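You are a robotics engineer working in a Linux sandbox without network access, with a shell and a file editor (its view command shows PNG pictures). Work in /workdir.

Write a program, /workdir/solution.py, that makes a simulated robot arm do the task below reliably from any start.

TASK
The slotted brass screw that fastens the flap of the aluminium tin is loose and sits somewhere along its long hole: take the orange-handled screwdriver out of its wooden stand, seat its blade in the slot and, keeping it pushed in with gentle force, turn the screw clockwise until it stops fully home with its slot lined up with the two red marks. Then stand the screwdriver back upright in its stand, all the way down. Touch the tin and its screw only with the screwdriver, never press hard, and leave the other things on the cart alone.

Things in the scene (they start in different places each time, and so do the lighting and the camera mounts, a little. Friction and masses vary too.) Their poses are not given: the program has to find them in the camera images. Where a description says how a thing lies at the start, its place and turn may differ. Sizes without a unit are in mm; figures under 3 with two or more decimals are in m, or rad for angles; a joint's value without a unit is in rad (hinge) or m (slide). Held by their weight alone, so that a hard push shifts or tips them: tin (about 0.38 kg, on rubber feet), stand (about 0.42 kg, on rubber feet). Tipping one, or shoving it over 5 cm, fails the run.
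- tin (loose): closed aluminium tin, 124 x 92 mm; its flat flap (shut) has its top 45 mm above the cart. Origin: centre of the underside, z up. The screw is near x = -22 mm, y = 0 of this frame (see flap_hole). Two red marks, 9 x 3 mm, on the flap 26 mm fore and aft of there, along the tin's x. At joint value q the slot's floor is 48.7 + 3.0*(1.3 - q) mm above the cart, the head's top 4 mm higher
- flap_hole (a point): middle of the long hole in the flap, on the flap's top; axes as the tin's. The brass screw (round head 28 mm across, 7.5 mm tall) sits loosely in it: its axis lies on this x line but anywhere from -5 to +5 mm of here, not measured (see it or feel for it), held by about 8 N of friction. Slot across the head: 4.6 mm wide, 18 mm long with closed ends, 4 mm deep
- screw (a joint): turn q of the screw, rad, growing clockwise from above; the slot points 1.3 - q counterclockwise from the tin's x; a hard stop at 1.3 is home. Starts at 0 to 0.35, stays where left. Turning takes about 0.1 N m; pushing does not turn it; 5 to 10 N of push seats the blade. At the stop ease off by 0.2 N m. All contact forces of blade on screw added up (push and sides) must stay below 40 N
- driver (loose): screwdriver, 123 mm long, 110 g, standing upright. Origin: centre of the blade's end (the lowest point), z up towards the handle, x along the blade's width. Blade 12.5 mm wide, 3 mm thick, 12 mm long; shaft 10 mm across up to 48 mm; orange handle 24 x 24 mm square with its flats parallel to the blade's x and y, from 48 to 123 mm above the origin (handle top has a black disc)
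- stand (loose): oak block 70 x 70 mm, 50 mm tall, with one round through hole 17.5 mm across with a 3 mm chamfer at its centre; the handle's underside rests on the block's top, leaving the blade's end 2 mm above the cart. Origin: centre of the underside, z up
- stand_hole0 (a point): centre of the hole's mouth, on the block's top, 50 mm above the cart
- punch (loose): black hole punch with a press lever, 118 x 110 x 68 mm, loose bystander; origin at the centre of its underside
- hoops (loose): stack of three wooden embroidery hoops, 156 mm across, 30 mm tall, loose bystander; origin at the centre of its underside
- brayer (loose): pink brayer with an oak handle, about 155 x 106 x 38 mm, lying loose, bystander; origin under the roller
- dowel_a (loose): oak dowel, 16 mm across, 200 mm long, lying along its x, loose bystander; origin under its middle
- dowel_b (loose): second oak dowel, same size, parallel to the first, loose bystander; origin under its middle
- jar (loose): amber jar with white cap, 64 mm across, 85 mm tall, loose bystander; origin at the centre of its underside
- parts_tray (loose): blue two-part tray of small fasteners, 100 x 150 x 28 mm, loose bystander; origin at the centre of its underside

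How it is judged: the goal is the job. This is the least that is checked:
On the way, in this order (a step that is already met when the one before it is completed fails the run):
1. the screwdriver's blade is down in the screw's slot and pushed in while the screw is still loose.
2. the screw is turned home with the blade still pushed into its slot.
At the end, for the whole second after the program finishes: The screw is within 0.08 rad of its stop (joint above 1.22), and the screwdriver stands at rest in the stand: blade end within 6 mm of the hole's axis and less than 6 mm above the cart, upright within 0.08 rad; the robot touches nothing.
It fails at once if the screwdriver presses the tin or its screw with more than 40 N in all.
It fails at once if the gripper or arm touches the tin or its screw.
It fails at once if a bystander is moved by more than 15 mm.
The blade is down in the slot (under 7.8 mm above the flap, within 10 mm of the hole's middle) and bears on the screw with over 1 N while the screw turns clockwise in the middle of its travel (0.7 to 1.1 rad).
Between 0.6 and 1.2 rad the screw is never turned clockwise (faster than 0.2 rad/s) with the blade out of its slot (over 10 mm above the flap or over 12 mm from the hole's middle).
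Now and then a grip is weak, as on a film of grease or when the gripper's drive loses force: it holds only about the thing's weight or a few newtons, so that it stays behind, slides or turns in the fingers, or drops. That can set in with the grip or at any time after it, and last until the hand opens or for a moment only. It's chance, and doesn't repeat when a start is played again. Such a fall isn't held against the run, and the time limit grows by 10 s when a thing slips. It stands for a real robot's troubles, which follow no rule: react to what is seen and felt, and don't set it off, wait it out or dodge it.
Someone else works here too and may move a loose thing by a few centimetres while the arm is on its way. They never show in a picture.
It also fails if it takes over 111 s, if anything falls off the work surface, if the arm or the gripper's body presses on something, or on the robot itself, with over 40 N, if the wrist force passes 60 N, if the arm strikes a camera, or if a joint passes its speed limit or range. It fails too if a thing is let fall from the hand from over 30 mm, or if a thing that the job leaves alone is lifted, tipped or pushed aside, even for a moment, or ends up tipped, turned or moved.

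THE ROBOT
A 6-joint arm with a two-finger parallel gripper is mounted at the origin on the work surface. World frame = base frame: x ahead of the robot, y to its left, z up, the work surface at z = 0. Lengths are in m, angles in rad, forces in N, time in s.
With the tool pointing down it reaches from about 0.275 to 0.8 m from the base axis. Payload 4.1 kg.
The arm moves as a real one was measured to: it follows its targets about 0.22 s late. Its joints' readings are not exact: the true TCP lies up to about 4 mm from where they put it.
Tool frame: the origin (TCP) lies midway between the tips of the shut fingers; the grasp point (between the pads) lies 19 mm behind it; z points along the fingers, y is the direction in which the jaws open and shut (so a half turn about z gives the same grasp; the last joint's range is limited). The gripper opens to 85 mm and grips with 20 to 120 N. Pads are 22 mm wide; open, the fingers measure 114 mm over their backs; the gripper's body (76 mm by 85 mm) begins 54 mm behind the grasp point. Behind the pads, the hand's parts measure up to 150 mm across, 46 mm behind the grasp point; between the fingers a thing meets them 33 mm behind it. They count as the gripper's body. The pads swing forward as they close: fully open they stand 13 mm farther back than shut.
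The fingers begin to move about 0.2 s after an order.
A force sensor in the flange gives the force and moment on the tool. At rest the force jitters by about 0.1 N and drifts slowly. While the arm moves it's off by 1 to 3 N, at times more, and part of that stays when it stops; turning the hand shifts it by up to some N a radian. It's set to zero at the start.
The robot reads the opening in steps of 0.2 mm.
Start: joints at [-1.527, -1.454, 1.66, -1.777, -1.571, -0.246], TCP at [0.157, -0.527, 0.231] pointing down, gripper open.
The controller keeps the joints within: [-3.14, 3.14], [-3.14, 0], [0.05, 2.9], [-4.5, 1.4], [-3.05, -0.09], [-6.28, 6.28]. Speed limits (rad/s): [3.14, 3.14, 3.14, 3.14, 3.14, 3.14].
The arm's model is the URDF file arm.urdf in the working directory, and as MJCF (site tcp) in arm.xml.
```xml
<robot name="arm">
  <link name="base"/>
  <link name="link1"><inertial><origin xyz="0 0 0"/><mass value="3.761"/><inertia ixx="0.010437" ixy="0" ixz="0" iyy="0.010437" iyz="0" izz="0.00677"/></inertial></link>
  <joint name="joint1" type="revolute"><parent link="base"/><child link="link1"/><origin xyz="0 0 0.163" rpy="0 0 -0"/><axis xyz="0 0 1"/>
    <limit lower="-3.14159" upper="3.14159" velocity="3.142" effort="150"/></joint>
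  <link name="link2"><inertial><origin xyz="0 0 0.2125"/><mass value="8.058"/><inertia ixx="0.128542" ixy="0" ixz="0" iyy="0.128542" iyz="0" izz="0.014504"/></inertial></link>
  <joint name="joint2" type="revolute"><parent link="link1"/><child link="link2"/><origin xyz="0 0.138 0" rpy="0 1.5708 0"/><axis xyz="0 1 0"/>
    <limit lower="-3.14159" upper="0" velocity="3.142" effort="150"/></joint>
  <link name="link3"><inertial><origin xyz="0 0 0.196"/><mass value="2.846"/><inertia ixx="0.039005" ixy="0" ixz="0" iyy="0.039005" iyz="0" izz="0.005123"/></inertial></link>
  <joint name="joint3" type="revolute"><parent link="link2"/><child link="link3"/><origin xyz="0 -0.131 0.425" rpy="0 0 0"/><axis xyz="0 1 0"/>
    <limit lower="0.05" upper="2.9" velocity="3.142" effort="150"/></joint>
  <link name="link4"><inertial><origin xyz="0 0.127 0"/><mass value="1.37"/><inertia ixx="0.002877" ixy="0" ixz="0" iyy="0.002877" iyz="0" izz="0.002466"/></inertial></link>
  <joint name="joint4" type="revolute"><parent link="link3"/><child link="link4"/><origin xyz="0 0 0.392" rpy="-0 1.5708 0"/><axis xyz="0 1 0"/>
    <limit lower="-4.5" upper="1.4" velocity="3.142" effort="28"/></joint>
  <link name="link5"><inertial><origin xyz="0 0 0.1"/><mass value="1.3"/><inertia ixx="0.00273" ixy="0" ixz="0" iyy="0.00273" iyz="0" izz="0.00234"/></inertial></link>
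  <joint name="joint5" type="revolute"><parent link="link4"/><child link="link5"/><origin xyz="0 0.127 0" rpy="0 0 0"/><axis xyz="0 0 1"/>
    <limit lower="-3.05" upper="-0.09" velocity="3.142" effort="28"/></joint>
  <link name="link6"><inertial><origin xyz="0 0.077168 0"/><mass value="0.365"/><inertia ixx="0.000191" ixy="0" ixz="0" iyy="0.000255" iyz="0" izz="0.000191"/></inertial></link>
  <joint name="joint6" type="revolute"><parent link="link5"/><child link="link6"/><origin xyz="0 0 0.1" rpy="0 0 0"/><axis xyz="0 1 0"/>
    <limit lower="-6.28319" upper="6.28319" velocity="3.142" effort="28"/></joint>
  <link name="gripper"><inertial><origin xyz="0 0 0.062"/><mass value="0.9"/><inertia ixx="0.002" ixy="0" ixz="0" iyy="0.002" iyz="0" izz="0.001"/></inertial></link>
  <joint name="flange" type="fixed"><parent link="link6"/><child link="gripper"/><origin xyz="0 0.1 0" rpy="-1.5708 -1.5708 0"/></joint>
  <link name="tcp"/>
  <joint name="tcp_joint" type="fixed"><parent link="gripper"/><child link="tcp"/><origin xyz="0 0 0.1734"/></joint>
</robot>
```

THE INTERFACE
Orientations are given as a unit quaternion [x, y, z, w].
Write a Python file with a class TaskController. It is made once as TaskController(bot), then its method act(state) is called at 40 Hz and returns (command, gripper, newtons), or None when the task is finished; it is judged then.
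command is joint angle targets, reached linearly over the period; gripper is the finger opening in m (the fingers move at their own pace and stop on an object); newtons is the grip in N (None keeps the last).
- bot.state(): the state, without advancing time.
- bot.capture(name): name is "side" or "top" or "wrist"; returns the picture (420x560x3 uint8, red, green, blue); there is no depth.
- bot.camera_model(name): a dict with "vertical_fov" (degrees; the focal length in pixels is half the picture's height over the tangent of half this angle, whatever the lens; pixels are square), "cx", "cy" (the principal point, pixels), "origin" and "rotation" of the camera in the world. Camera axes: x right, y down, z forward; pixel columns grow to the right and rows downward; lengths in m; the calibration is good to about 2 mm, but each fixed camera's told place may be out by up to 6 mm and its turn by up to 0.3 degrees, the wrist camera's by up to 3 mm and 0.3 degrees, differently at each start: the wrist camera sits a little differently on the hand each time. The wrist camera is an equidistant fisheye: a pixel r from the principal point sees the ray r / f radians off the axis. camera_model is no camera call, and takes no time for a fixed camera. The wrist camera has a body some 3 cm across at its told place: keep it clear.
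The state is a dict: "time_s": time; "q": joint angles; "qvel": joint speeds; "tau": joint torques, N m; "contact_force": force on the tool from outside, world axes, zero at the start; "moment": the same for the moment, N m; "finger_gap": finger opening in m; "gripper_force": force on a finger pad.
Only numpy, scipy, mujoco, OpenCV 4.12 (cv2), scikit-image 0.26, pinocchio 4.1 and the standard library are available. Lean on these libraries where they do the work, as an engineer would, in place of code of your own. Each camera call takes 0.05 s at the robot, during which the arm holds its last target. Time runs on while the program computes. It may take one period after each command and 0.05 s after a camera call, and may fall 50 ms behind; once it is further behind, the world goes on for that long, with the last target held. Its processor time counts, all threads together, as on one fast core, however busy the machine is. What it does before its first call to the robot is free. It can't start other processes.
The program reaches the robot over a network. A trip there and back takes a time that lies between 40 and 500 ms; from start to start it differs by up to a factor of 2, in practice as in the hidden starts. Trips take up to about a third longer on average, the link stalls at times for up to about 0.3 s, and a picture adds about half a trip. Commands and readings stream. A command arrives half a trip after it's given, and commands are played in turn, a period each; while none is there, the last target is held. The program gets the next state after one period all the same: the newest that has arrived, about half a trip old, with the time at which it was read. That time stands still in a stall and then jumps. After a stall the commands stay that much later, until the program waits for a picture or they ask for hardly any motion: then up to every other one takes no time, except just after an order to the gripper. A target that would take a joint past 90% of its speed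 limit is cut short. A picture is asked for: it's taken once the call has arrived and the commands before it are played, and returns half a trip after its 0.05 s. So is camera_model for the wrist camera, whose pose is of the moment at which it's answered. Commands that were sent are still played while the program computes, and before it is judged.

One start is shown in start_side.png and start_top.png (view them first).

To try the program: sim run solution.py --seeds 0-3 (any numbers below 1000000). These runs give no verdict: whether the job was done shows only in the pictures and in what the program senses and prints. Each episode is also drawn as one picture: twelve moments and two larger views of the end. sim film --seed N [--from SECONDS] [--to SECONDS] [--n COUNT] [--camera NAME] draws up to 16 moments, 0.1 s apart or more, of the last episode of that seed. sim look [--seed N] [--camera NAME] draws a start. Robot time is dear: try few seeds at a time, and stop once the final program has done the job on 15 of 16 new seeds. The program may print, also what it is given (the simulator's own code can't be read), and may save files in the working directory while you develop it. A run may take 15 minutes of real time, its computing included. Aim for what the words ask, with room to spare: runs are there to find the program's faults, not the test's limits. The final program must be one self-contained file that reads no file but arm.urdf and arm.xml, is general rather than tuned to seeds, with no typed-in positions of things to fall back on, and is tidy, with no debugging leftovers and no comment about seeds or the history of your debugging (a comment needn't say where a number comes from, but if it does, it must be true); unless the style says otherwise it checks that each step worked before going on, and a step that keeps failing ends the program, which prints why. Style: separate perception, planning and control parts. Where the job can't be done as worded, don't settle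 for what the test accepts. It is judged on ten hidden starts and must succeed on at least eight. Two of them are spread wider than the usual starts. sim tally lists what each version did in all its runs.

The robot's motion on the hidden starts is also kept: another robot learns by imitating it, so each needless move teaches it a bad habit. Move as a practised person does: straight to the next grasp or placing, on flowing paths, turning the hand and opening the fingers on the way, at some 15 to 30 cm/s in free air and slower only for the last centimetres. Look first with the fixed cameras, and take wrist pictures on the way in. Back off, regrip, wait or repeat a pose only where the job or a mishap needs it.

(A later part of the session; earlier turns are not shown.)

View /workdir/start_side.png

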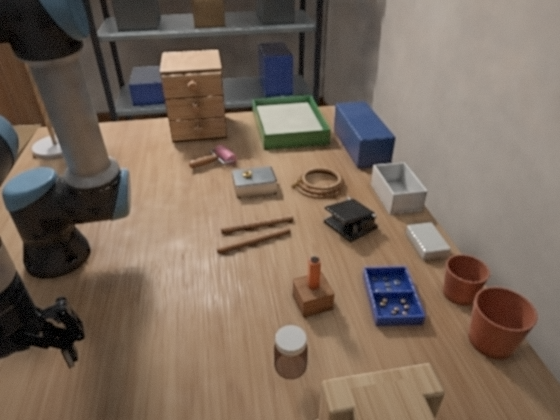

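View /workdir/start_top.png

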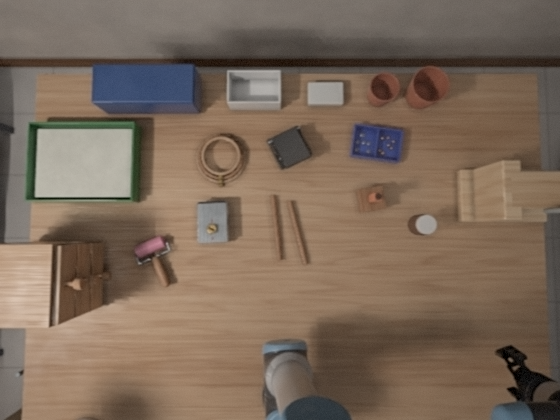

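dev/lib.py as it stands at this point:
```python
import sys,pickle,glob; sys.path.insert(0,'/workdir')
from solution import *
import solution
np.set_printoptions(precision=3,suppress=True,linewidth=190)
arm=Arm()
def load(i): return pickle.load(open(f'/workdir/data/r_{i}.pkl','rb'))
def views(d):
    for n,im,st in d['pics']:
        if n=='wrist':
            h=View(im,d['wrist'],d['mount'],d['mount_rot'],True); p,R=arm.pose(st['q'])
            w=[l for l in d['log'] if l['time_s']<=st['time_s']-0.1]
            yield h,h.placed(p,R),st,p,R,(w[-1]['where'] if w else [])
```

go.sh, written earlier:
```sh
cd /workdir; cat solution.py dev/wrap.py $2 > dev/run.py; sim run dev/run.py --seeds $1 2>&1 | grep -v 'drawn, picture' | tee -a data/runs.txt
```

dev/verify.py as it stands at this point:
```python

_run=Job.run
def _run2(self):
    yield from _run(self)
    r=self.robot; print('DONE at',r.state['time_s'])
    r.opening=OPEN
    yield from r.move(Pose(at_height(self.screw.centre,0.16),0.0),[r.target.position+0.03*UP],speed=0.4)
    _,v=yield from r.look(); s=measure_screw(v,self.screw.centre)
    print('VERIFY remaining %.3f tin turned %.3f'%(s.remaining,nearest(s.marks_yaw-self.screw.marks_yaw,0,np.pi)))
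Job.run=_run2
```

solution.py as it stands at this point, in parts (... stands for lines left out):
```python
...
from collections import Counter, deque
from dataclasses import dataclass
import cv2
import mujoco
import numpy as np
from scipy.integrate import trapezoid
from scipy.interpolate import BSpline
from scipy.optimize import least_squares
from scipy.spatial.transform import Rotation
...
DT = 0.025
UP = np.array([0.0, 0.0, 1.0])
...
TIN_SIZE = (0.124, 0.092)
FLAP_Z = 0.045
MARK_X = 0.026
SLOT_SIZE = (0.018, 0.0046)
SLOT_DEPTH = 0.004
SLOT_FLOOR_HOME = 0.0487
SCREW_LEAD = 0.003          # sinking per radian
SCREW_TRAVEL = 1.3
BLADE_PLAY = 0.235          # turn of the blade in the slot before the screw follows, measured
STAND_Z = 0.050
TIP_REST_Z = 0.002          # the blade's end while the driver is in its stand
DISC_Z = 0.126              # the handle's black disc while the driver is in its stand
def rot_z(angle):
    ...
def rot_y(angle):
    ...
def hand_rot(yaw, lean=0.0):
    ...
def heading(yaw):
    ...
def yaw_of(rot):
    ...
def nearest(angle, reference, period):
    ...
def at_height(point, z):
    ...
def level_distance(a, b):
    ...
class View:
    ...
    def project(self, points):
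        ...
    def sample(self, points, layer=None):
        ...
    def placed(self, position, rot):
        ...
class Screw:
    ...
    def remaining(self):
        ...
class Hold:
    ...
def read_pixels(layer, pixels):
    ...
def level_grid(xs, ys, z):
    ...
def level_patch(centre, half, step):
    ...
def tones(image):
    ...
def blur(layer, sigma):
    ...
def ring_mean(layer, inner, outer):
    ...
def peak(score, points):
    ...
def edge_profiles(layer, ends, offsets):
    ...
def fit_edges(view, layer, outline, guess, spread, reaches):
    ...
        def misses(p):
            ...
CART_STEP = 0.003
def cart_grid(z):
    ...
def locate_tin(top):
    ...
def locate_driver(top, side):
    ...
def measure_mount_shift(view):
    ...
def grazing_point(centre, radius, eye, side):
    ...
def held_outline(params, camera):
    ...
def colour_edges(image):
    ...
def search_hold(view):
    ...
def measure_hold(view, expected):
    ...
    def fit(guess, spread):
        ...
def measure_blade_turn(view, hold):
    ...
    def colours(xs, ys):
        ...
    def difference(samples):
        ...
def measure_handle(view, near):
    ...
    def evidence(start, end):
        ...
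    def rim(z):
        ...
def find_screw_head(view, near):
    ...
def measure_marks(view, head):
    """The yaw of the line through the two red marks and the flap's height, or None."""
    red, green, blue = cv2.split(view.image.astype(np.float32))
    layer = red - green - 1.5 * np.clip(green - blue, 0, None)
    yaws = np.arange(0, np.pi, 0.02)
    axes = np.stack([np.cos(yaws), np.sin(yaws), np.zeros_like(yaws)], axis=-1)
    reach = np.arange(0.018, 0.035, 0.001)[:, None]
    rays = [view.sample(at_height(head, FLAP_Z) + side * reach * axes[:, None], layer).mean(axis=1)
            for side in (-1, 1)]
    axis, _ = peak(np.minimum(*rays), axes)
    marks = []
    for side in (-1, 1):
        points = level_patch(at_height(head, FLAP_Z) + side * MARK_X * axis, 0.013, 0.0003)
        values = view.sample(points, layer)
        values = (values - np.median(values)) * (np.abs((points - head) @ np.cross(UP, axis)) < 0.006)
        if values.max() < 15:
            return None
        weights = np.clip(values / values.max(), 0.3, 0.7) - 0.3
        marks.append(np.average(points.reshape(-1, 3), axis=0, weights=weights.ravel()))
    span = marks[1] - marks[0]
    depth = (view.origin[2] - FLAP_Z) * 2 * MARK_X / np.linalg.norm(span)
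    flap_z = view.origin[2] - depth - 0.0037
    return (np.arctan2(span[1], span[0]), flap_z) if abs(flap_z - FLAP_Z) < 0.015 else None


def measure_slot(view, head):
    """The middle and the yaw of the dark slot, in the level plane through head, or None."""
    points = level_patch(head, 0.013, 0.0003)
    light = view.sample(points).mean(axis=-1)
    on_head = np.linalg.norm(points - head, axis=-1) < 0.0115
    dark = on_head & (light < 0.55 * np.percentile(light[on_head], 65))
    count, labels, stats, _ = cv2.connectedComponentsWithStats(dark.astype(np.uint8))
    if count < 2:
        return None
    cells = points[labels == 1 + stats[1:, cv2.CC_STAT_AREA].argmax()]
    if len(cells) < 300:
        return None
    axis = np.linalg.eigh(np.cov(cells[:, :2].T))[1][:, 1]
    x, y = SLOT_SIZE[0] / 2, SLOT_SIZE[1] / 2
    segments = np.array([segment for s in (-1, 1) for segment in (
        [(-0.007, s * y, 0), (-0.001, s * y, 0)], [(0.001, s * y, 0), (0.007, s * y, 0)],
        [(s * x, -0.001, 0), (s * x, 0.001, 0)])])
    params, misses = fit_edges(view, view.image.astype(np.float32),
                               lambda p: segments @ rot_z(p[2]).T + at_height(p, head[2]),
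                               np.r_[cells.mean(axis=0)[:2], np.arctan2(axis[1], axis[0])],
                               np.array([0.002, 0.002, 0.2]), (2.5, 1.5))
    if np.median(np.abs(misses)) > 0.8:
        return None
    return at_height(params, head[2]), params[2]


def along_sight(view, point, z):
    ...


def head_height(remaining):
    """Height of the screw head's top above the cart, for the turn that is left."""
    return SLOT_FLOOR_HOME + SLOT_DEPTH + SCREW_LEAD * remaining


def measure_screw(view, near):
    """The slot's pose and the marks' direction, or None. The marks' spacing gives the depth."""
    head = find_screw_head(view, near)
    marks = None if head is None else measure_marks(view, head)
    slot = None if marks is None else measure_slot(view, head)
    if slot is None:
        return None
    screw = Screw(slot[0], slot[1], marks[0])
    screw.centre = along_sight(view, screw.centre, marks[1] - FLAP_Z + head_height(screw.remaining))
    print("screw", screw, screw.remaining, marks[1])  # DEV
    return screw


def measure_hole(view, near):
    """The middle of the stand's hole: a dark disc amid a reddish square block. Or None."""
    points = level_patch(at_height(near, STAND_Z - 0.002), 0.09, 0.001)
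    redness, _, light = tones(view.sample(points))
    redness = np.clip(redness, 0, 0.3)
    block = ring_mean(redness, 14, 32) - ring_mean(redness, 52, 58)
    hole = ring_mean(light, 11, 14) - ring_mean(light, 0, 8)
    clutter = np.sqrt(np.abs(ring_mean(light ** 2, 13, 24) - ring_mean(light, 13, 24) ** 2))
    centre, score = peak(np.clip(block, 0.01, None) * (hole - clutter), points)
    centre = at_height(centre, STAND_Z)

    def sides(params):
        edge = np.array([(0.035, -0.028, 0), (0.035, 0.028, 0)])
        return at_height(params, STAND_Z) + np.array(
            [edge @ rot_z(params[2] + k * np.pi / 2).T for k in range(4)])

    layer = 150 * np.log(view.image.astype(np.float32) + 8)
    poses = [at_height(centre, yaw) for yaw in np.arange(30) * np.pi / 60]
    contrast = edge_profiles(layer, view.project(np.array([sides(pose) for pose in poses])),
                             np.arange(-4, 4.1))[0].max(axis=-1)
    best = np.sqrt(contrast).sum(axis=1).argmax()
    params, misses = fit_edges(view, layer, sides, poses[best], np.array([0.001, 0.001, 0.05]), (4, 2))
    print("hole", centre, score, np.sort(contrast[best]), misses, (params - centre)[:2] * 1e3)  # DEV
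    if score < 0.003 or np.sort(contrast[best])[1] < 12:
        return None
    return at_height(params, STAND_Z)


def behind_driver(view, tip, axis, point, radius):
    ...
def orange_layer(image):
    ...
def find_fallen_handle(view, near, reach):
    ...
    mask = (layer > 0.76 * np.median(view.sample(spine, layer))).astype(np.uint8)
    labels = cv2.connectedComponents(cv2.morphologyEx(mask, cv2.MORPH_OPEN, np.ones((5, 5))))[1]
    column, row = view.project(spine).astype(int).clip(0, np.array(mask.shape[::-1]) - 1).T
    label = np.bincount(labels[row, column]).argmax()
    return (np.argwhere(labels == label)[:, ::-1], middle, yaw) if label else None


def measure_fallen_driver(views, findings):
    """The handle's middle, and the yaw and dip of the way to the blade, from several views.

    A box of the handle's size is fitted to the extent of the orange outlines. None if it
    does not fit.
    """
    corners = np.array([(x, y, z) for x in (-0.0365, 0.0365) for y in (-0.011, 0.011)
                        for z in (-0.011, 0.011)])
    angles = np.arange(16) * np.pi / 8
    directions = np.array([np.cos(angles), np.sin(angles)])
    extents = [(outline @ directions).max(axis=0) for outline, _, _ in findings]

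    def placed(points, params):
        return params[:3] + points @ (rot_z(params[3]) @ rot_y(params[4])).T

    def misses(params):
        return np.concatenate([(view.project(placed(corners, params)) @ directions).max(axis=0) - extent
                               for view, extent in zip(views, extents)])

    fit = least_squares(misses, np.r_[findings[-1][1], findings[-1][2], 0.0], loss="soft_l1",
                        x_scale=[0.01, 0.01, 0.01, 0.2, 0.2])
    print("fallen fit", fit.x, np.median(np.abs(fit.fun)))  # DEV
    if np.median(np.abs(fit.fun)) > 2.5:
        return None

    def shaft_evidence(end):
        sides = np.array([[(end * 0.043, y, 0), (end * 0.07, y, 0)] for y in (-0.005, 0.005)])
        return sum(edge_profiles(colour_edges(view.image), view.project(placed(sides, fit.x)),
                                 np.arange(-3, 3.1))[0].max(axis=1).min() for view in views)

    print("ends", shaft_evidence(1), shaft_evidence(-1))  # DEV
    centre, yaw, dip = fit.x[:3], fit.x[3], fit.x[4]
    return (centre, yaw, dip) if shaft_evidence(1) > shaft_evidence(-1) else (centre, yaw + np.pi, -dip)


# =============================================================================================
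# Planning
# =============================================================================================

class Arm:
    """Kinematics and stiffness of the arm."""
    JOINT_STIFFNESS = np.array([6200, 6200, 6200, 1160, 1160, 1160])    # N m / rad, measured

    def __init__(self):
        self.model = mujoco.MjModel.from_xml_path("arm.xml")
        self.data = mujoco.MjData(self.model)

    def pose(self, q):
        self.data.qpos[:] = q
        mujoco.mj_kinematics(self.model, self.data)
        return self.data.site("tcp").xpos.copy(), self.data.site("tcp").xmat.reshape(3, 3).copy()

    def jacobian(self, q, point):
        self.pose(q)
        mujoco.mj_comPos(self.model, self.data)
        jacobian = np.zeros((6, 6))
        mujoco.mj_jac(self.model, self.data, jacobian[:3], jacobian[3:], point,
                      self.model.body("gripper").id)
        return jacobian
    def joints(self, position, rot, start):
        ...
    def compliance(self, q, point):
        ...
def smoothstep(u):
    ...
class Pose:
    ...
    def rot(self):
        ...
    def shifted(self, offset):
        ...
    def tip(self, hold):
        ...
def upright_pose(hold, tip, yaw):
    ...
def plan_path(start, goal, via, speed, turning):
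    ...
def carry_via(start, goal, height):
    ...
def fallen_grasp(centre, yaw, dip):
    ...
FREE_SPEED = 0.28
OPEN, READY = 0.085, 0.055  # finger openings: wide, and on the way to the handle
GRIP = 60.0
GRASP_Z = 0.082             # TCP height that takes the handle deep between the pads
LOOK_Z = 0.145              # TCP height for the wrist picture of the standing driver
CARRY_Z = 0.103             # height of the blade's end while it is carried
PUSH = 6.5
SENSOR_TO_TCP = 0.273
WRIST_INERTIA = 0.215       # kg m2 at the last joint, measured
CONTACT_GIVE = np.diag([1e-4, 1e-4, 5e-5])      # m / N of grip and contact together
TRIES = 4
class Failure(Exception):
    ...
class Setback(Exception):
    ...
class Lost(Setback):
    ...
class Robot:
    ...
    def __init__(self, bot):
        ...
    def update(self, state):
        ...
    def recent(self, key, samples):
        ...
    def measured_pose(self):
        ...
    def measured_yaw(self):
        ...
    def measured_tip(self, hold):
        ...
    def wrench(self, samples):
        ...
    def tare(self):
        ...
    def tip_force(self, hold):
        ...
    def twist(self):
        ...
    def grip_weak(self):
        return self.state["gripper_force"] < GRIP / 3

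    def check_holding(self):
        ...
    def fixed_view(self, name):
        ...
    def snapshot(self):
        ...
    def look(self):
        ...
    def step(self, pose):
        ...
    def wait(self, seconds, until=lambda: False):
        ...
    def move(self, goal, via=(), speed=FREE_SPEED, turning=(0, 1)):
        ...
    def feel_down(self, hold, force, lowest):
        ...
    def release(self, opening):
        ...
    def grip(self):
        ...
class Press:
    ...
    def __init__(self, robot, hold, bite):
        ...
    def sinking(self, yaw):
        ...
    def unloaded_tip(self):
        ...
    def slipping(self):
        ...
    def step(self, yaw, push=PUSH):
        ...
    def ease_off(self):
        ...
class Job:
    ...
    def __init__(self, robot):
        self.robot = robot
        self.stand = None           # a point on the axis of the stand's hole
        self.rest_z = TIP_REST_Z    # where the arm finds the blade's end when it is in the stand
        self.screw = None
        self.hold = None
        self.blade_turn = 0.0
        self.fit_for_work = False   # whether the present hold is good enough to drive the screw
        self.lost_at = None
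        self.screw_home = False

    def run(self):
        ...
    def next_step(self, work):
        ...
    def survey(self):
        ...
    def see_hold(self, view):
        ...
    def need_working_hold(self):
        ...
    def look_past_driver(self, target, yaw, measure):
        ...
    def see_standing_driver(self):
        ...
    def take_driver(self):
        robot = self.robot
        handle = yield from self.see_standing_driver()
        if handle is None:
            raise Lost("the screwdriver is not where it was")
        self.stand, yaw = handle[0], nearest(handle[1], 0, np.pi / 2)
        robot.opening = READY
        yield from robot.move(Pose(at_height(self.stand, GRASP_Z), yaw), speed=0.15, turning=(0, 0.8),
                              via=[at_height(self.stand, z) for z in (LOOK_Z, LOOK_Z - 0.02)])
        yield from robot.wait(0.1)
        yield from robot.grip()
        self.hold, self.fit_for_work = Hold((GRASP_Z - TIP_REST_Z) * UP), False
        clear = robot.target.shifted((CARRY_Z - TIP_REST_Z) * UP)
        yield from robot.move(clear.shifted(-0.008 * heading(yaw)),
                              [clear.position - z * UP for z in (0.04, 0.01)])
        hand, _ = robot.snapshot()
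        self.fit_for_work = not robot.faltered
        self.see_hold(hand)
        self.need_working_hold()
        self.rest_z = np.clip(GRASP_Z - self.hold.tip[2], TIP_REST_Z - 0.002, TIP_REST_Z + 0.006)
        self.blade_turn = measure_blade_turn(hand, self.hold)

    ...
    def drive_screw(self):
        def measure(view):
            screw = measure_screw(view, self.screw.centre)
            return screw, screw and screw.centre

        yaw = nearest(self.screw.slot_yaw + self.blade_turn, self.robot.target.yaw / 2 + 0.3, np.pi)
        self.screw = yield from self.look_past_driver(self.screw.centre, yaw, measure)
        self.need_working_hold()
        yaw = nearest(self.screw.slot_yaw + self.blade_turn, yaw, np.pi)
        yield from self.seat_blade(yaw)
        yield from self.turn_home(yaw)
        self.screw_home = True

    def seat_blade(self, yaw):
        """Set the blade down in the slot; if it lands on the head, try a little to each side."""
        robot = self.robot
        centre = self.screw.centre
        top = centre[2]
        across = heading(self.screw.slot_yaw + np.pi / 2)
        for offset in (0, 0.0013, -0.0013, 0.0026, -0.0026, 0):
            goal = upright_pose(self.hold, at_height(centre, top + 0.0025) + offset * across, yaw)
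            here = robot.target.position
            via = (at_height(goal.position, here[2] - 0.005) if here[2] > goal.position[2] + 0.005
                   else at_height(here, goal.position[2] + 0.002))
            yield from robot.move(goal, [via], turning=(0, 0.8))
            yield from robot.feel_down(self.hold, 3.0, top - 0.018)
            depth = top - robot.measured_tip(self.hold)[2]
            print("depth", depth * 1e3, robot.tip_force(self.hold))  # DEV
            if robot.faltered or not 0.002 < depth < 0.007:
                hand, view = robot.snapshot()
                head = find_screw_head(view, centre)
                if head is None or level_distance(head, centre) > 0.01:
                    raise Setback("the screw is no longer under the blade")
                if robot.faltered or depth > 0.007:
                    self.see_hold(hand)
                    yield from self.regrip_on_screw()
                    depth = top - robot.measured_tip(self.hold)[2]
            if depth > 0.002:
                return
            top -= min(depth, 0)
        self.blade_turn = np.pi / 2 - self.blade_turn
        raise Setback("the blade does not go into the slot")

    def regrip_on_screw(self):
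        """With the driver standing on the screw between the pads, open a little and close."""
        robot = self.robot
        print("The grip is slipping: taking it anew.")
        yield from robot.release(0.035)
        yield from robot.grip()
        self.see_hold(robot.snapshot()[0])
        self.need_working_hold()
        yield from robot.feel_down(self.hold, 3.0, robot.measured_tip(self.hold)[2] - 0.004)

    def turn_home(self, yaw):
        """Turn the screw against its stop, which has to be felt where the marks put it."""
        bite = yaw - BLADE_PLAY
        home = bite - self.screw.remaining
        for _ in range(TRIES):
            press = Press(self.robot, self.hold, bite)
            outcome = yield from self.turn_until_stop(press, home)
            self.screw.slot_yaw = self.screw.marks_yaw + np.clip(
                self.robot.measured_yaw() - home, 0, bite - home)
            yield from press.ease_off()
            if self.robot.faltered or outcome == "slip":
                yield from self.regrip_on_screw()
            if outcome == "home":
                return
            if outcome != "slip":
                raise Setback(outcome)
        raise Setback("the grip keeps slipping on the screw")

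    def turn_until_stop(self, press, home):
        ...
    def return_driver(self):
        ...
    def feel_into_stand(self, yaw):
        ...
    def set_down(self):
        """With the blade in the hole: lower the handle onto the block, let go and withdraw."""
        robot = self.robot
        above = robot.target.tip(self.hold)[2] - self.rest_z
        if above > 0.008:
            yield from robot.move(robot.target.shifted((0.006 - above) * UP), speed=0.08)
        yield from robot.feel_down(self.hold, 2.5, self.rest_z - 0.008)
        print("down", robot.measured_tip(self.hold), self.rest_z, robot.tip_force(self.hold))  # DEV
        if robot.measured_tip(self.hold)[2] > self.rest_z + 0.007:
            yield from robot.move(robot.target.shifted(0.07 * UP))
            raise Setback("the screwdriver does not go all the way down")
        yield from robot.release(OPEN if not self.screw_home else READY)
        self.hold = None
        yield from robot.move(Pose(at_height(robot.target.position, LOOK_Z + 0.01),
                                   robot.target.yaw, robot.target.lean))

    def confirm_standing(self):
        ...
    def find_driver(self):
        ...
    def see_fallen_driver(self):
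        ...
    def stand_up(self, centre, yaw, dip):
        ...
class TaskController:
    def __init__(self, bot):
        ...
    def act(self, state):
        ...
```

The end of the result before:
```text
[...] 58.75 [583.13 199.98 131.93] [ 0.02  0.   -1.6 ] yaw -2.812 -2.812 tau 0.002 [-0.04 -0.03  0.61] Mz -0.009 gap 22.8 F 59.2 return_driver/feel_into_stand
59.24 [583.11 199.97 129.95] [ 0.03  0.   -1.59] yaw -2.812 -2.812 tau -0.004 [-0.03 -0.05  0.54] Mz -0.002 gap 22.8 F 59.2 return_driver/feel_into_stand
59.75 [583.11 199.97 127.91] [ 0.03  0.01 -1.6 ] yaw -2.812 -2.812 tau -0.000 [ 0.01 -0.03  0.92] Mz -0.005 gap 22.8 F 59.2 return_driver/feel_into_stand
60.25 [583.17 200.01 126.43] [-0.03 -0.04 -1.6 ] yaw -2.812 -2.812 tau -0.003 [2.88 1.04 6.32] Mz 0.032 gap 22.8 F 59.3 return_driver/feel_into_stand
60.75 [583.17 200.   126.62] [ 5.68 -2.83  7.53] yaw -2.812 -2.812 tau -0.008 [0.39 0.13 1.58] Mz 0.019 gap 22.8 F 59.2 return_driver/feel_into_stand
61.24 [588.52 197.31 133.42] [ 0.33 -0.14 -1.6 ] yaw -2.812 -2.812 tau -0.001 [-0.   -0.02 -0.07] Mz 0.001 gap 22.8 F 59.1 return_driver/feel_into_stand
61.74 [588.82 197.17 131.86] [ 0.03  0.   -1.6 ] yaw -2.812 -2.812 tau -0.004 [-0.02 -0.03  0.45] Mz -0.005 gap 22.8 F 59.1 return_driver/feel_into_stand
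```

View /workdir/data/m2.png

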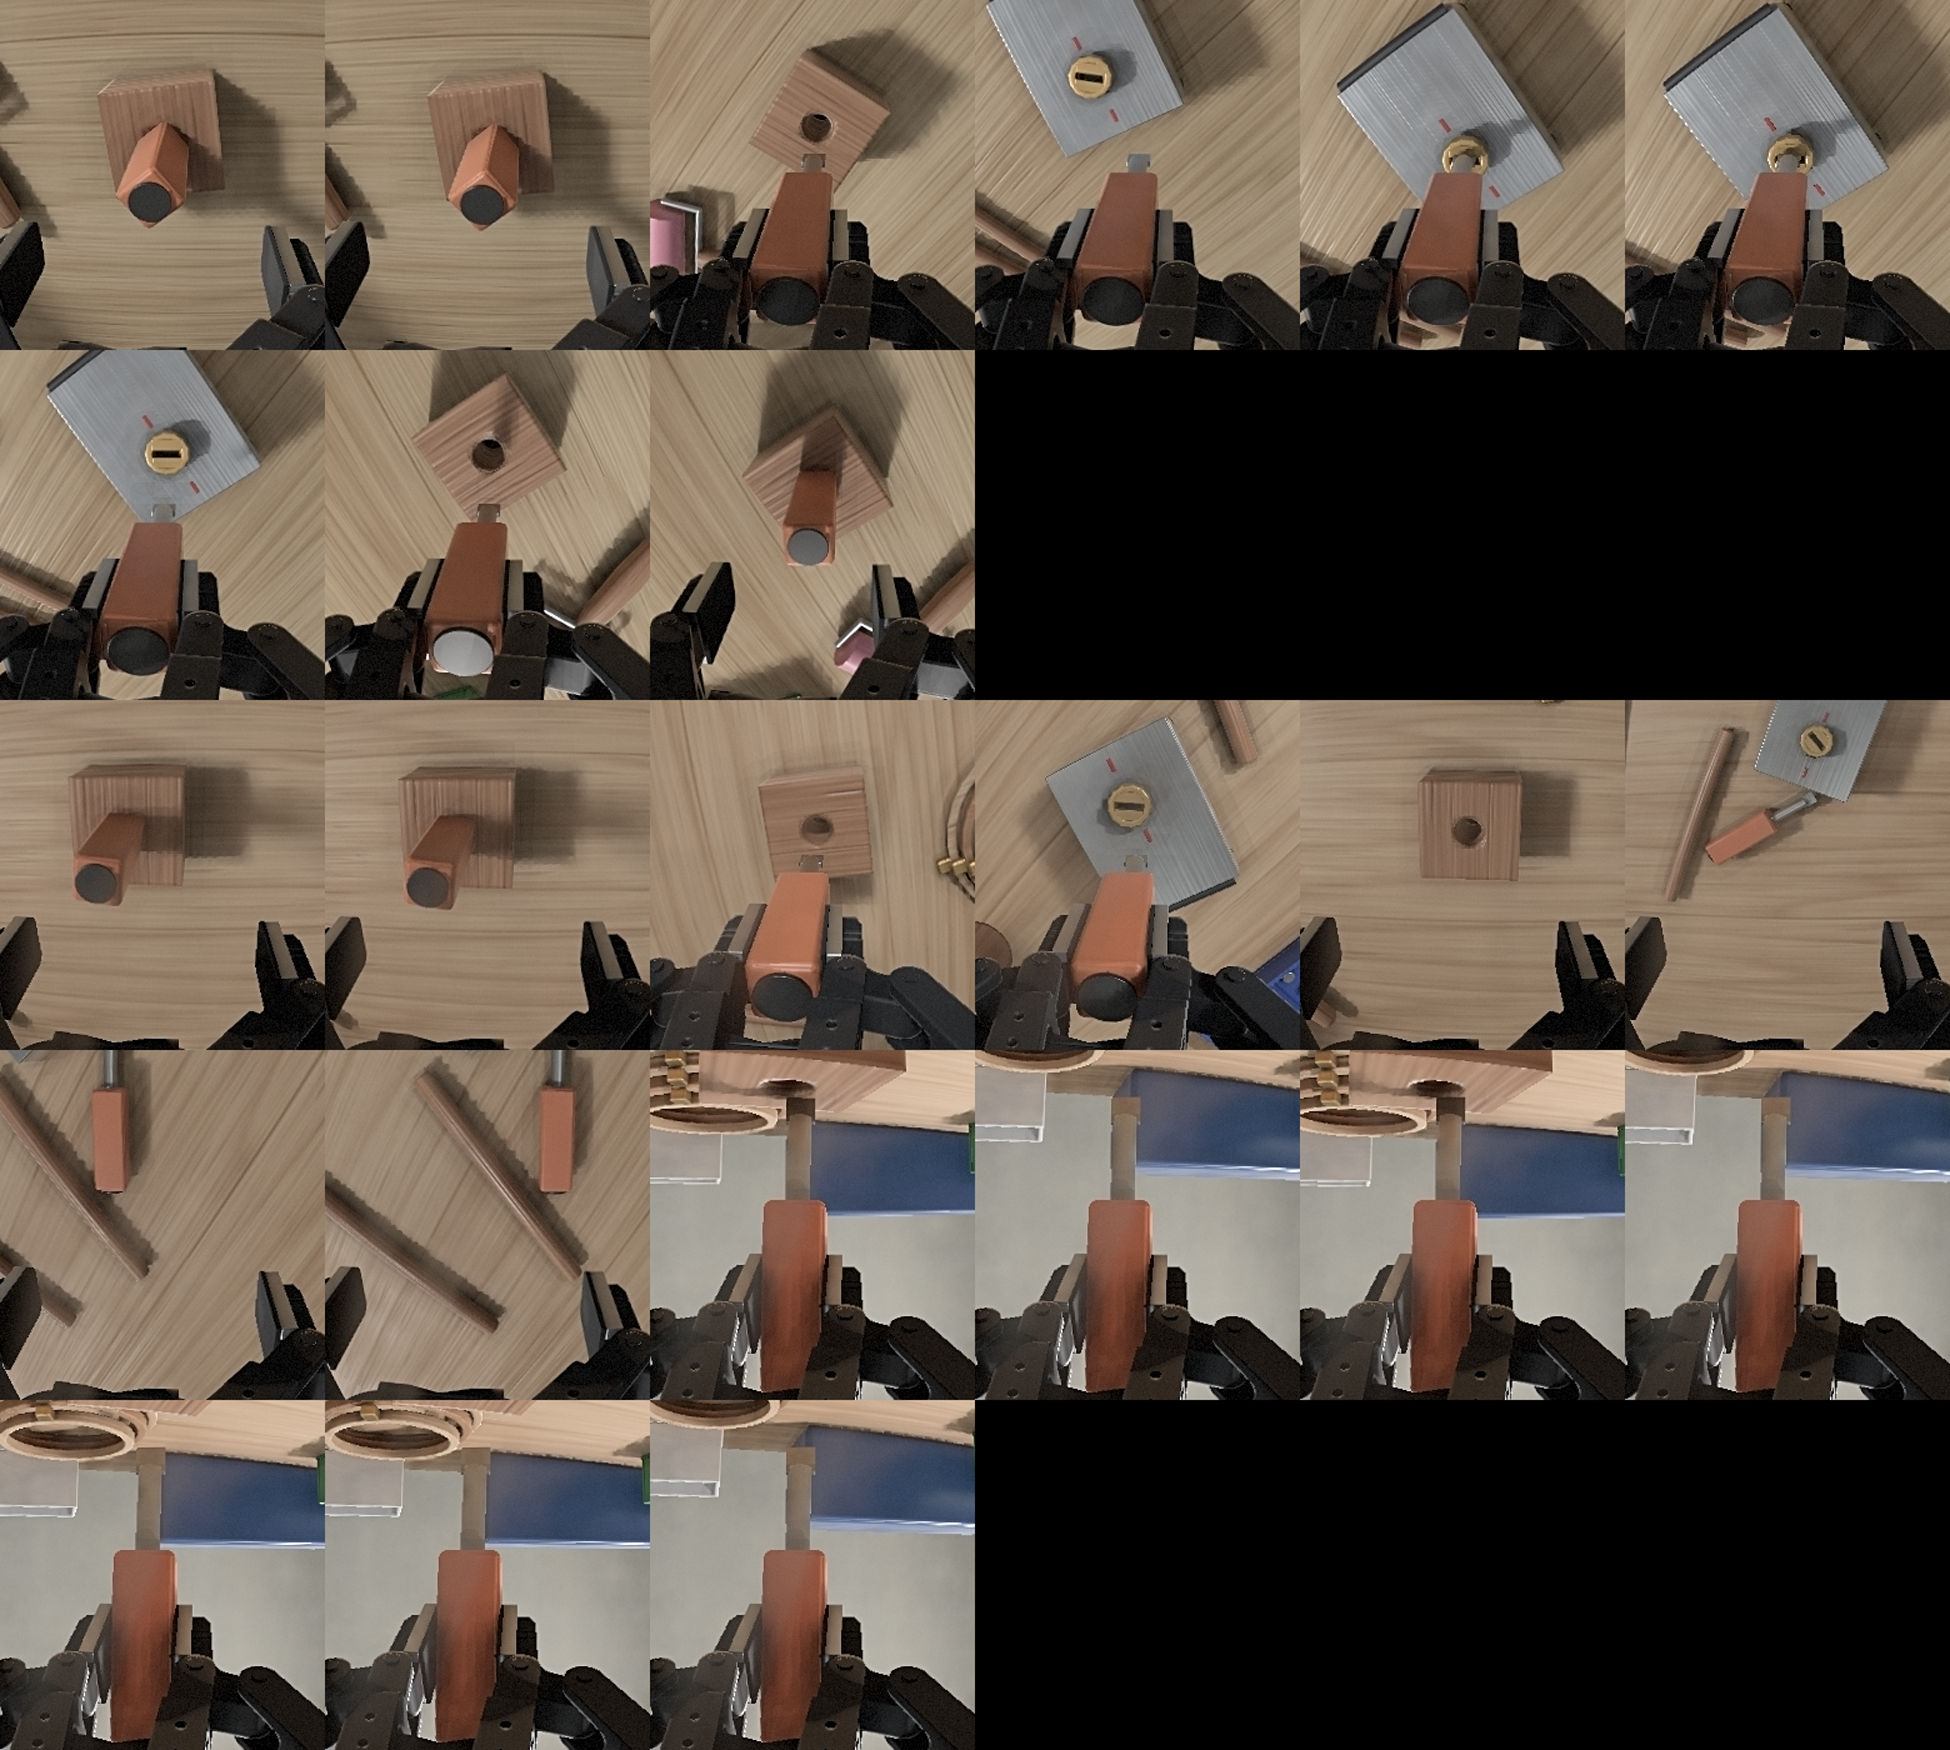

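```bash
cd /workdir; cat > dev/calib.py <<'E'

def _run3(self):
    self.survey(); r=self.robot; c=self.screw.centre
    for dx,dy,z,yaw in ((0,0,.3,0),(0,0,.2,0),(0,0,.12,0),(-.06,0,.14,0),(-.03,.06,.14,0),(-.03,-.06,.14,0),(0,0,.14,1.5),(0,0,.14,-1.5)):
        yield from r.move(Pose(at_height(c+[dx,dy,0],z),yaw),speed=.35); yield from r.look()
Job.run=_run3
E
bash dev/go.sh 0-1 dev/calib.py; cd dev; python3 - <<'E'
from lib import *
d=load('8fed')
print([(round(l['time_s'],2),round(l['gripper_force'])) for a,l in zip(d['log'],d['log'][1:]) if abs(a['gripper_force']-l['gripper_force'])>3][:8])
V=[v for v in views(d) if 'see_fallen_driver' in v[5]]
F=[find_fallen_handle(v[1],np.array([.45,-.16,0]),.1) for v in V]
print(measure_fallen_driver([v[1] for v in V],F))
out=[]
for v,f in zip(V,F):
    im=v[1].image.copy(); m=np.zeros(im.shape[:2],np.uint8); m[f[0][:,1],f[0][:,0]]=1; x,y=f[0].mean(0).astype(int)
    s=np.s_[y-60:y+60,x-60:x+60]; im=cv2.resize(im[s],None,fx=5,fy=5); m=cv2.resize(m[s],None,fx=5,fy=5,interpolation=0)
    cv2.drawContours(im,cv2.findContours(m,0,1)[0],-1,(0,255,0),1); out.append(im)
cv2.imwrite('../data/m2.png',np.hstack(out)[...,::-1])
E
```

View /workdir/data/m2.png

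```text
seed 0: ran (19.57 s)
  peaks (forces smoothed over 0.04 s; joint_speed as a share of its limit): {'wrist_N': 1.07, 'joint_speed': 0.52}
  printed:
    ID 92a9
seed 1: ran (17.47 s)
  peaks (forces smoothed over 0.04 s; joint_speed as a share of its limit): {'wrist_N': 1.08, 'joint_speed': 0.52}
  printed:
    ID a169
2 run
[(7.91, 54), (7.93, 59), (9.22, 32), (17.03, 0), (36.38, 60)]
fallen 0.19769806 (array([ 0.44 , -0.128,  0.025]), np.float64(1.5707963267948966))
fallen 0.21239766 (array([ 0.446, -0.161,  0.025]), np.float64(2.0943951023931953))
fallen 0.219674 (array([ 0.44 , -0.167,  0.025]), np.float64(2.0943951023931953))
fallen fit [ 0.441 -0.159  0.015  2.041  0.307] 1.0342600865475617
ends 13.778463 52.416073
(array([ 0.441, -0.159,  0.015]), np.float64(5.1821804002792025), np.float64(-0.3071693323393896))
```

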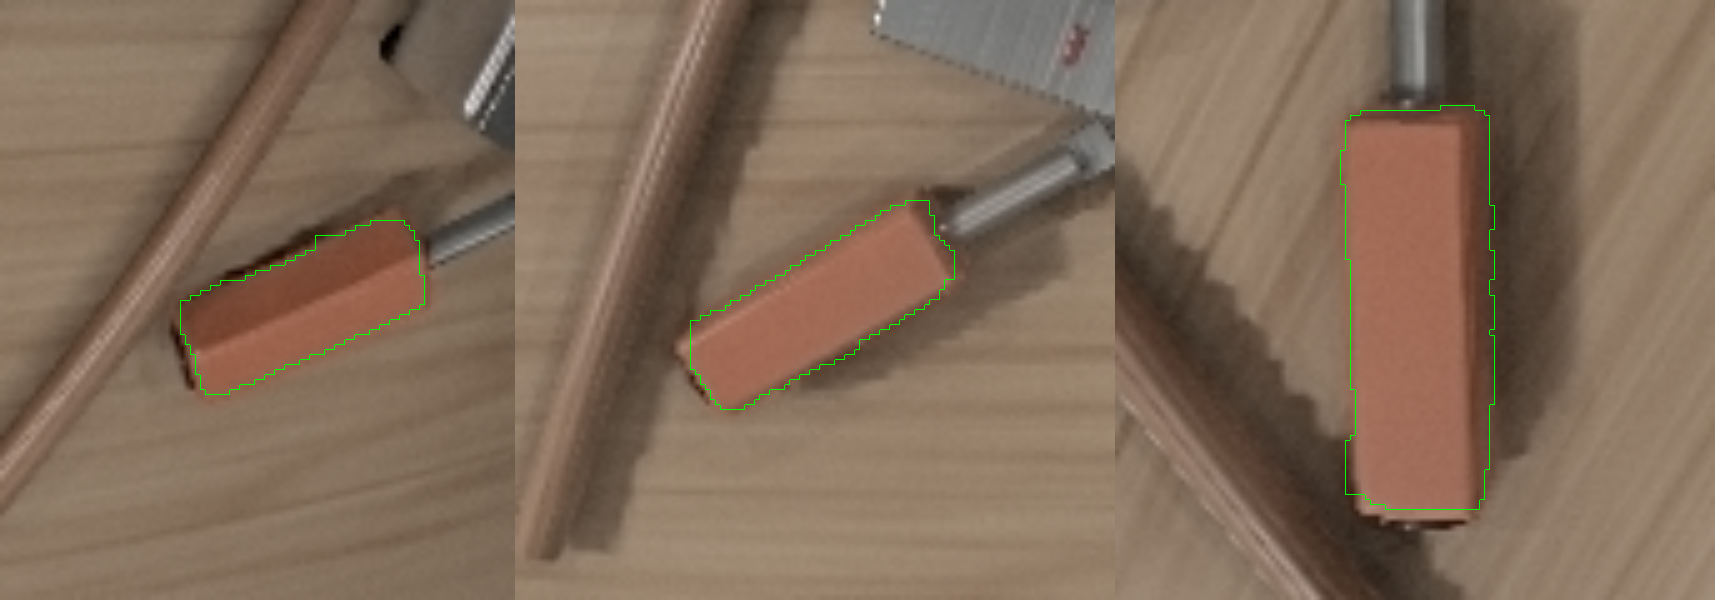

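```bash
cd /workdir/dev; python3 - <<'E'
from lib import *
import io,contextlib
np.set_printoptions(precision=2)
for i in ('92a9','a169'):
    d=load(i); V=list(views(d))[1:]; obs=[]; c=at_height(V[0][3],.056)
    print((d['mount']-[0.08164,0.01909,-0.14302])*1e3)
    for h,w,st,p,R,wh in V:
        with contextlib.redirect_stdout(io.StringIO()): s=measure_screw(w,c)
        print(p*1e3,s.centre*1e3,along_sight(w,s.centre,.056)[:2]*1e3,round(s.slot_yaw%np.pi,3),round(s.marks_yaw,3))
        obs.append((h,p,R,w.project(s.centre)))
    def res(x):
        o=[]
        for h,p,R,uv in obs:
            cc=np.array([h.model['cx'],h.model['cy']])
            v=View(h.image,h.model,h.origin+[x[3],x[4],0],Rotation.from_rotvec(x[5:8]).as_matrix()@h.rot,True).placed(p,R)
            o+=list((v.project(x[:3])-cc)*(1+x[8])+cc-uv)
        return np.r_[o,x[5:8]*10]
    r=least_squares(res,np.r_[c,np.zeros(6)],x_scale=1e-3); print(r.x*1e3,r.fun)
E
```

```text
[ 3.05 -2.    0.85]
[439.91 148.72 299.97] [440.98 146.73  60.76] [439.93 146.92] 0.663 2.762
[440.   149.   200.15] [440.41 146.03  59.16] [439.47 146.19] 0.662 2.762
[440.   149.   120.17] [440.29 146.08  59.09] [439.01 146.3 ] 0.667 2.762
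[380.17 149.01 139.96] [438.96 146.37  57.  ] [438.85 146.44] 0.67 2.762
[409.89 208.77 140.  ] [439.74 146.84  55.8 ] [439.79 146.88] 0.661 2.761
[410.01  89.2  140.  ] [439.57 144.76  59.55] [438.69 145.92] 0.668 2.763
[439.97 148.94 140.  ] [438.38 145.77  56.02] [438.37 145.76] 0.678 2.766
[440. 149. 140.] [439.68 145.93  55.49] [439.65 145.74] 0.662 2.761
[439.1  145.61  59.01   0.53   0.37  -3.82  -6.99   6.3  -17.3 ] [ 0.14  0.07 -0.23 -0.06  0.23 -0.22 -0.25 -0.03  0.11  0.45 -0.2   0.15  0.25 -0.09 -0.06 -0.27 -0.04 -0.07  0.06]
[2.74 0.97 0.25]
[ 424.83 -103.31  299.95] [ 434.05 -113.14   59.18] [ 433.42 -113.06] 1.557 0.367
[ 425.   -103.    200.19] [ 433.5  -113.21   58.06] [ 432.95 -113.14] 1.533 0.366
[ 425.  -103.   120.2] [ 433.29 -112.89   57.71] [ 432.65 -112.8 ] 1.567 0.365
[ 365.22 -103.02  139.95] [ 432.79 -113.15   59.66] [ 432.52 -112.99] 1.54 0.365
[394.92 -43.18 140.  ] [ 434.29 -112.23   60.22] [ 433.43 -113.16] 1.553 0.366
[ 395.01 -162.76  140.  ] [ 432.64 -113.36   57.8 ] [ 432.27 -112.81] 1.561 0.366
[ 424.95 -103.1   140.  ] [ 432.55 -112.69   58.09] [ 432.38 -113.55] 1.558 0.371
[ 425. -103.  140.] [ 433.08 -114.04   58.64] [ 433.34 -113.16] 1.537 0.364
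[ 432.8  -113.51   49.68    2.38    1.16    0.97   -0.78    6.6    29.97] [ 0.07 -0.04 -0.04  0.08  0.43 -0.03 -0.41 -0.28 -0.22  0.43 -0.09 -0.14  0.13  0.12  0.12 -0.13  0.01 -0.01  0.07]
```

```bash
cd /workdir/dev; cat > t7.py <<'E'
from lib import *
import io,contextlib,os
def q(f,*a):
    with contextlib.redirect_stdout(io.StringIO()): return f(*a)
rows=[]
for f in sorted(glob.glob('../data/r_*'),key=os.path.getmtime):
    i=f[-8:-4]; d=load(i); L=d['log']
    k=[j for j,l in enumerate(L) if 'turn_until_stop' in l['where']]
    if not k: continue
    l=L[k[0]]; V=[v for v in views(d) if v[2]['time_s']<l['time_s'] and 'look_past_driver' in v[5] and 'drive_screw' in v[5]]
    h,w,st,p,R,_=V[-1]; hold=q(measure_hold,h,Hold(np.array([0,0,.08]))); pc,Rc=arm.pose(l['q']); tip=pc+Rc@hold.tip
    s=q(measure_screw,w,at_height(tip,.056))
    F=l['contact_force'][2]-l['zero'][2]
    floor=tip[2]+5e-5*F
    e1=s.centre[2]-.004-floor; e2=head_height(s.remaining)-.004+(0.08-hold.tip[2])-floor
    print(i,'marks %.2f fk %.2f'%(e1*1e3,e2*1e3),hold.tip*1e3,round(hold.pitch,3),(d['mount']-[0.08164,0.01909,-0.14302])*1e3); rows.append((e1,e2))
r=np.array(rows)*1e3; print(r.mean(0),r.std(0),r.mean(1).std())
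E
python3 t7.py
```

```text
Traceback (most recent call last):
  File "/workdir/dev/t7.py", line 15, in <module>
    e1=s.centre[2]-.004-floor; e2=head_height(s.remaining)-.004+(0.08-hold.tip[2])-floor
       ^^^^^^^^
AttributeError: 'NoneType' object has no attribute 'centre'
```

```bash
cd /workdir/dev; sed -i 's/^    F=l/    if s is None: print(i,"none",st["time_s"],l["time_s"]); continue\n    F=l/; s/v\[2\]\[.time_s.\]<l\[.time_s.\] and/v[2]["time_s"]<l["time_s"] and/' t7.py; python3 t7.py
```

```text
ced5 none 7.2333 30.6667
4bf7 none 7.625 13.9333
ab4e none 8.5333 15.1083
9bc2 none 7.6083 13.3917
3a22 none 8.2917 13.675
7e5f none 7.6583 13.25
7089 none 10.8833 15.0417
e2d8 none 14.0083 18.475
d38e none 7.7 13.225
50cc none 14.7667 19.7917
7322 none 14.4083 18.9167
8fed none 9.1833 15.4083
/workdir/dev/t7.py:18: RuntimeWarning: Mean of empty slice.
  r=np.array(rows)*1e3; print(r.mean(0),r.std(0),r.mean(1).std())
numpy/_core/_methods.py:144: RuntimeWarning: invalid value encountered in scalar divide
  ret = ret.dtype.type(ret / rcount)
numpy/_core/_methods.py:222: RuntimeWarning: Degrees of freedom <= 0 for slice
  ret = _var(a, axis=axis, dtype=dtype, out=out, ddof=ddof,
numpy/_core/_methods.py:180: RuntimeWarning: invalid value encountered in divide
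  arrmean = um.true_divide(arrmean, div, out=arrmean,
numpy/_core/_methods.py:214: RuntimeWarning: invalid value encountered in scalar divide
  ret = ret.dtype.type(ret / rcount)
Traceback (most recent call last):
  File "/workdir/dev/t7.py", line 18, in <module>
    r=np.array(rows)*1e3; print(r.mean(0),r.std(0),r.mean(1).std())
                                                   ~~~~~~^^^
numpy.exceptions.AxisError: axis 1 is out of bounds for array of dimension 1
```

```bash
cd /workdir/dev; sed -i "s/ and 'look_past_driver' in v\[5\] and 'drive_screw' in v\[5\]/ and v[3][2]>0.15/" t7.py; python3 t7.py
```

```text
ced5 marks 1.39 fk -0.36 [-0.465 -0.573 81.324] 0.009 [2.154 0.06  0.343]
4bf7 marks 0.56 fk -0.49 [-0.985 -0.414 80.815] 0.003 [ 3.346  0.847 -1.569]
ab4e marks -0.46 fk -0.43 [ 0.098 -0.313 80.236] 0.01 [ 1.596 -2.213  0.345]
9bc2 marks -0.44 fk -0.40 [-0.873 -0.397 80.987] 0.003 [ 3.972 -1.853 -1.193]
3a22 marks -0.42 fk -0.39 [ 0.121 -0.299 80.503] 0.009 [ 2.789 -1.714  0.26 ]
7e5f marks -0.84 fk -0.40 [-0.747 -0.422 80.577] -0.001 [0.917 1.636 1.645]
7089 marks -1.34 fk -0.46 [ 0.883 -0.432 80.751] 0.014 [ 1.593 -2.497  0.841]
e2d8 marks -0.20 fk -0.52 [ 0.488 -0.378 80.393] 0.009 [ 0.45  -0.787  1.587]
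d38e marks -0.32 fk -0.42 [-1.802 -0.27  80.632] -0.006 [-0.4   -0.495  1.488]
50cc marks -0.58 fk -0.56 [-0.031 -0.361 80.599] -0.002 [ 3.048 -0.485  1.26 ]
7322 marks 0.92 fk -0.41 [ 0.52  -0.322 81.504] 0.013 [ 3.061 -1.428  1.834]
8fed marks 1.08 fk -0.29 [-1.52  -0.393 81.092] 0.003 [ 2.242  0.576 -0.351]
[-0.054 -0.427] [0.806 0.071] 0.42086129396678745
```

```bash
cd /workdir; python3 - <<'E'
s=open('solution.py').read()
def rep(a,b,n=1):
    global s
    assert s.count(a)>=1,a
    s=s.replace(a,b)
rep('''    """The yaw of the line through the two red marks and the flap's height, or None."""''','''    """The yaw of the line through the two red marks, or None."""''')
a=s.index("    depth = (view.origin[2] - FLAP_Z)"); b=s.index("def measure_slot")
s=s[:a]+'''    return np.arctan2(span[1], span[0]) if abs(np.linalg.norm(span) - 2 * MARK_X) < 0.004 else None


'''+s[b:]
a=s.index("def measure_screw("); b=s.index("def measure_hole")
s=s[:a]+'''def measure_screw(view, near, cart_z):
    """The slot's pose and the marks' direction, or None. cart_z: where the arm finds the cart."""
    head = find_screw_head(view, near)
    marks_yaw = None if head is None else measure_marks(view, head)
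    slot = None if marks_yaw is None else measure_slot(view, head)
    if slot is None:
        return None
    screw = Screw(*slot, marks_yaw)
    screw.centre = along_sight(view, screw.centre, cart_z + head_height(screw.remaining))
    print("screw", screw, screw.remaining)  # DEV
    return screw


'''+s[b:]
rep("measure_screw(view, self.screw.centre)","measure_screw(view, self.screw.centre, self.rest_z - TIP_REST_Z)")
rep("< GRIP / 3","< 0.85 * GRIP")
rep("top + 0.0025) + offset","top + 0.0015) + offset")
rep("goal.position[2] + 0.002))\n","goal.position[2] + 0.003))\n")
rep("TIP_REST_Z - 0.002, TIP_REST_Z + 0.006)","TIP_REST_Z - 0.003, TIP_REST_Z + 0.004)")
rep('''        """With the driver standing on the screw between the pads, open a little and close."""
        robot = self.robot
''','''        """With the driver standing on the screw, open a little and close again.

        That is safe only if its thin side faces the pads, which then catch it as it leans.
        """
        robot = self.robot
        if self.blade_turn:
            self.fit_for_work = False
        self.need_working_hold()
''')
rep('''            if self.robot.faltered or outcome == "slip":
                yield from self.regrip_on_screw()
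            if outcome == "home":
                return
            if outcome != "slip":
''','''            self.screw_home = outcome == "home"
            if self.robot.faltered or outcome == "slip":
                yield from self.regrip_on_screw()
            if self.screw_home:
                return
            if outcome != "slip":
''')
rep('''        yield from self.turn_home(yaw)
        self.screw_home = True
''','''        yield from self.turn_home(yaw)
''')
rep('''        self.need_working_hold()
        yaw = nearest(self.screw.slot_yaw + self.blade_turn, yaw, np.pi)
''','''        if self.robot.faltered and self.blade_turn:
            self.fit_for_work = False
        self.need_working_hold()
        yaw = nearest(self.screw.slot_yaw + self.blade_turn, yaw, np.pi)
''')
rep('''        self.blade_turn = 0.0
''','''        self.blade_turn = 0.0       # yaw of the hand less that of the blade's width
        self.grasp_yaw = 0.0        # the driver is taken with the hand's yaw close to this
''')
rep("nearest(handle[1], 0, np.pi / 2)","nearest(handle[1], self.grasp_yaw, np.pi / 2)")
rep("self.hold, self.fit_for_work = Hold((GRASP_Z - TIP_REST_Z) * UP), False","self.hold, self.blade_turn = Hold((GRASP_Z - TIP_REST_Z) * UP), 0.0\n        self.fit_for_work = False")
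rep('''        self.hold = None
        yield from robot.move(Pose(at_height(robot.target.position, LOOK_Z + 0.01),''','''        self.hold, self.grasp_yaw = None, nearest(robot.target.yaw - self.blade_turn, 0, np.pi)
        yield from robot.move(Pose(at_height(robot.target.position, LOOK_Z + 0.01),''')
a=s.index("def measure_fallen_driver"); b=s.index("# ====",a)
s=s[:a]+'''def measure_fallen_driver(views, findings):
    """The handle's middle, and the yaw and dip of the way to the blade, or None.

    A box is fitted to the extent of the orange outlines; the side on which the shaft's edges
    show is the blade's. The shaft's middle line then joins the fit, to fix the dip.
    """
    corners = np.array([(x, y, z) for x in (-1, 1) for y in (-1, 1) for z in (-1, 1)])
    angles = np.arange(16) * np.pi / 8
    directions = np.array([np.cos(angles), np.sin(angles)])
    extents = [(outline @ directions).max(axis=0) for outline, _, _ in findings]
    layers = [colour_edges(view.image) for view in views]

    def placed(points, p):
        return p[:3] + points @ (rot_z(p[3]) @ rot_y(p[4])).T

    def box_misses(p):
        box = placed(corners * p[[5, 6, 6]], p)
        return np.concatenate([(view.project(box) @ directions).max(axis=0) - extent
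                               for view, extent in zip(views, extents)])

    def find_shaft(view, layer, stretch, p):
        """How clearly two edges show a shaft's width apart, a pixel between them, their normal."""
        axis = placed(stretch, p)
        ends, offsets = view.project(axis), np.arange(-22, 22.1, 0.25)
        radius = np.linalg.norm(view.project(axis[0] + 0.005 * view.rot[:, 0]) - ends[0])
        (left, normal), (right, _) = (edge_profiles(layer, ends, offsets + side)
                                      for side in (-radius, radius))
        offset, evidence = peak(np.sqrt(left * right), offsets)
        return evidence, ends.mean(axis=0) + offset * normal, normal

    scale = np.array([0.01, 0.01, 0.01, 0.2, 0.2, 0.01, 0.01])
    params = least_squares(box_misses, np.r_[findings[-1][1], findings[-1][2], 0.0, 0.0365, 0.011],
                           loss="soft_l1", x_scale=scale).x
    stretch = np.array([(0.05, 0, 0), (0.07, 0, 0)])
    shafts = {end: [find_shaft(view, layer, end * stretch, params) for view, layer in zip(views, layers)]
              for end in (-1, 1)}
    end = max(shafts, key=lambda end: sum(shaft[0] for shaft in shafts[end]))

    def misses(p):
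        middle = placed(end * stretch.mean(axis=0), p)
        return np.r_[box_misses(p), [3 * (view.project(middle) - pixel) @ normal
                                     for view, (_, pixel, normal) in zip(views, shafts[end])]]

    fit = least_squares(misses, params, loss="soft_l1", x_scale=scale)
    print("fallen fit", params, fit.x, fit.fun[-len(views):], np.median(np.abs(fit.fun)), {e: [round(x[0]) for x in v] for e, v in shafts.items()})  # DEV
    if np.median(np.abs(fit.fun)) > 2.5 or abs(fit.x[5] - 0.0365) > 0.006:
        return None
    centre, yaw, dip = fit.x[:3], fit.x[3] + np.pi * (end < 0), fit.x[4] * end
    if abs(centre[2] - 0.012) < 0.006 and abs(dip) < 0.08:
        return along_sight(views[0], centre, 0.012), yaw, 0.0
    return centre, yaw, dip


'''+s[b:]
open('solution.py','w').write(s)
E
sed -i 's/measure_screw(v,self.screw.centre)/measure_screw(v,self.screw.centre,0)/' dev/verify.py
cd dev; python3 - <<'E'
from lib import *
d=load('8fed')
V=list(views(d))[6:9]
F=[find_fallen_handle(v[1],np.array([.45,-.16,0]),.1) for v in V]
print(measure_fallen_driver([v[1] for v in V],F))
E
```

```text
fallen 0.21239766 (array([ 0.446, -0.161,  0.025]), np.float64(2.0943951023931953))
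fallen 0.219674 (array([ 0.44 , -0.167,  0.025]), np.float64(2.0943951023931953))
fallen 0.23946334 (array([ 0.446, -0.164,  0.025]), np.float64(2.0943951023931953))
fallen fit [ 0.442 -0.159  0.011  2.072  0.086  0.035  0.011] [ 0.443 -0.158  0.008  2.087 -0.045  0.036  0.011] [-0.932 -0.06  -0.317] 0.5196128871482841 {-1: [17, 18, 16], 1: [5, 5, 5]}
(array([ 0.444, -0.159,  0.012]), np.float64(5.228119758504215), 0.0)
```

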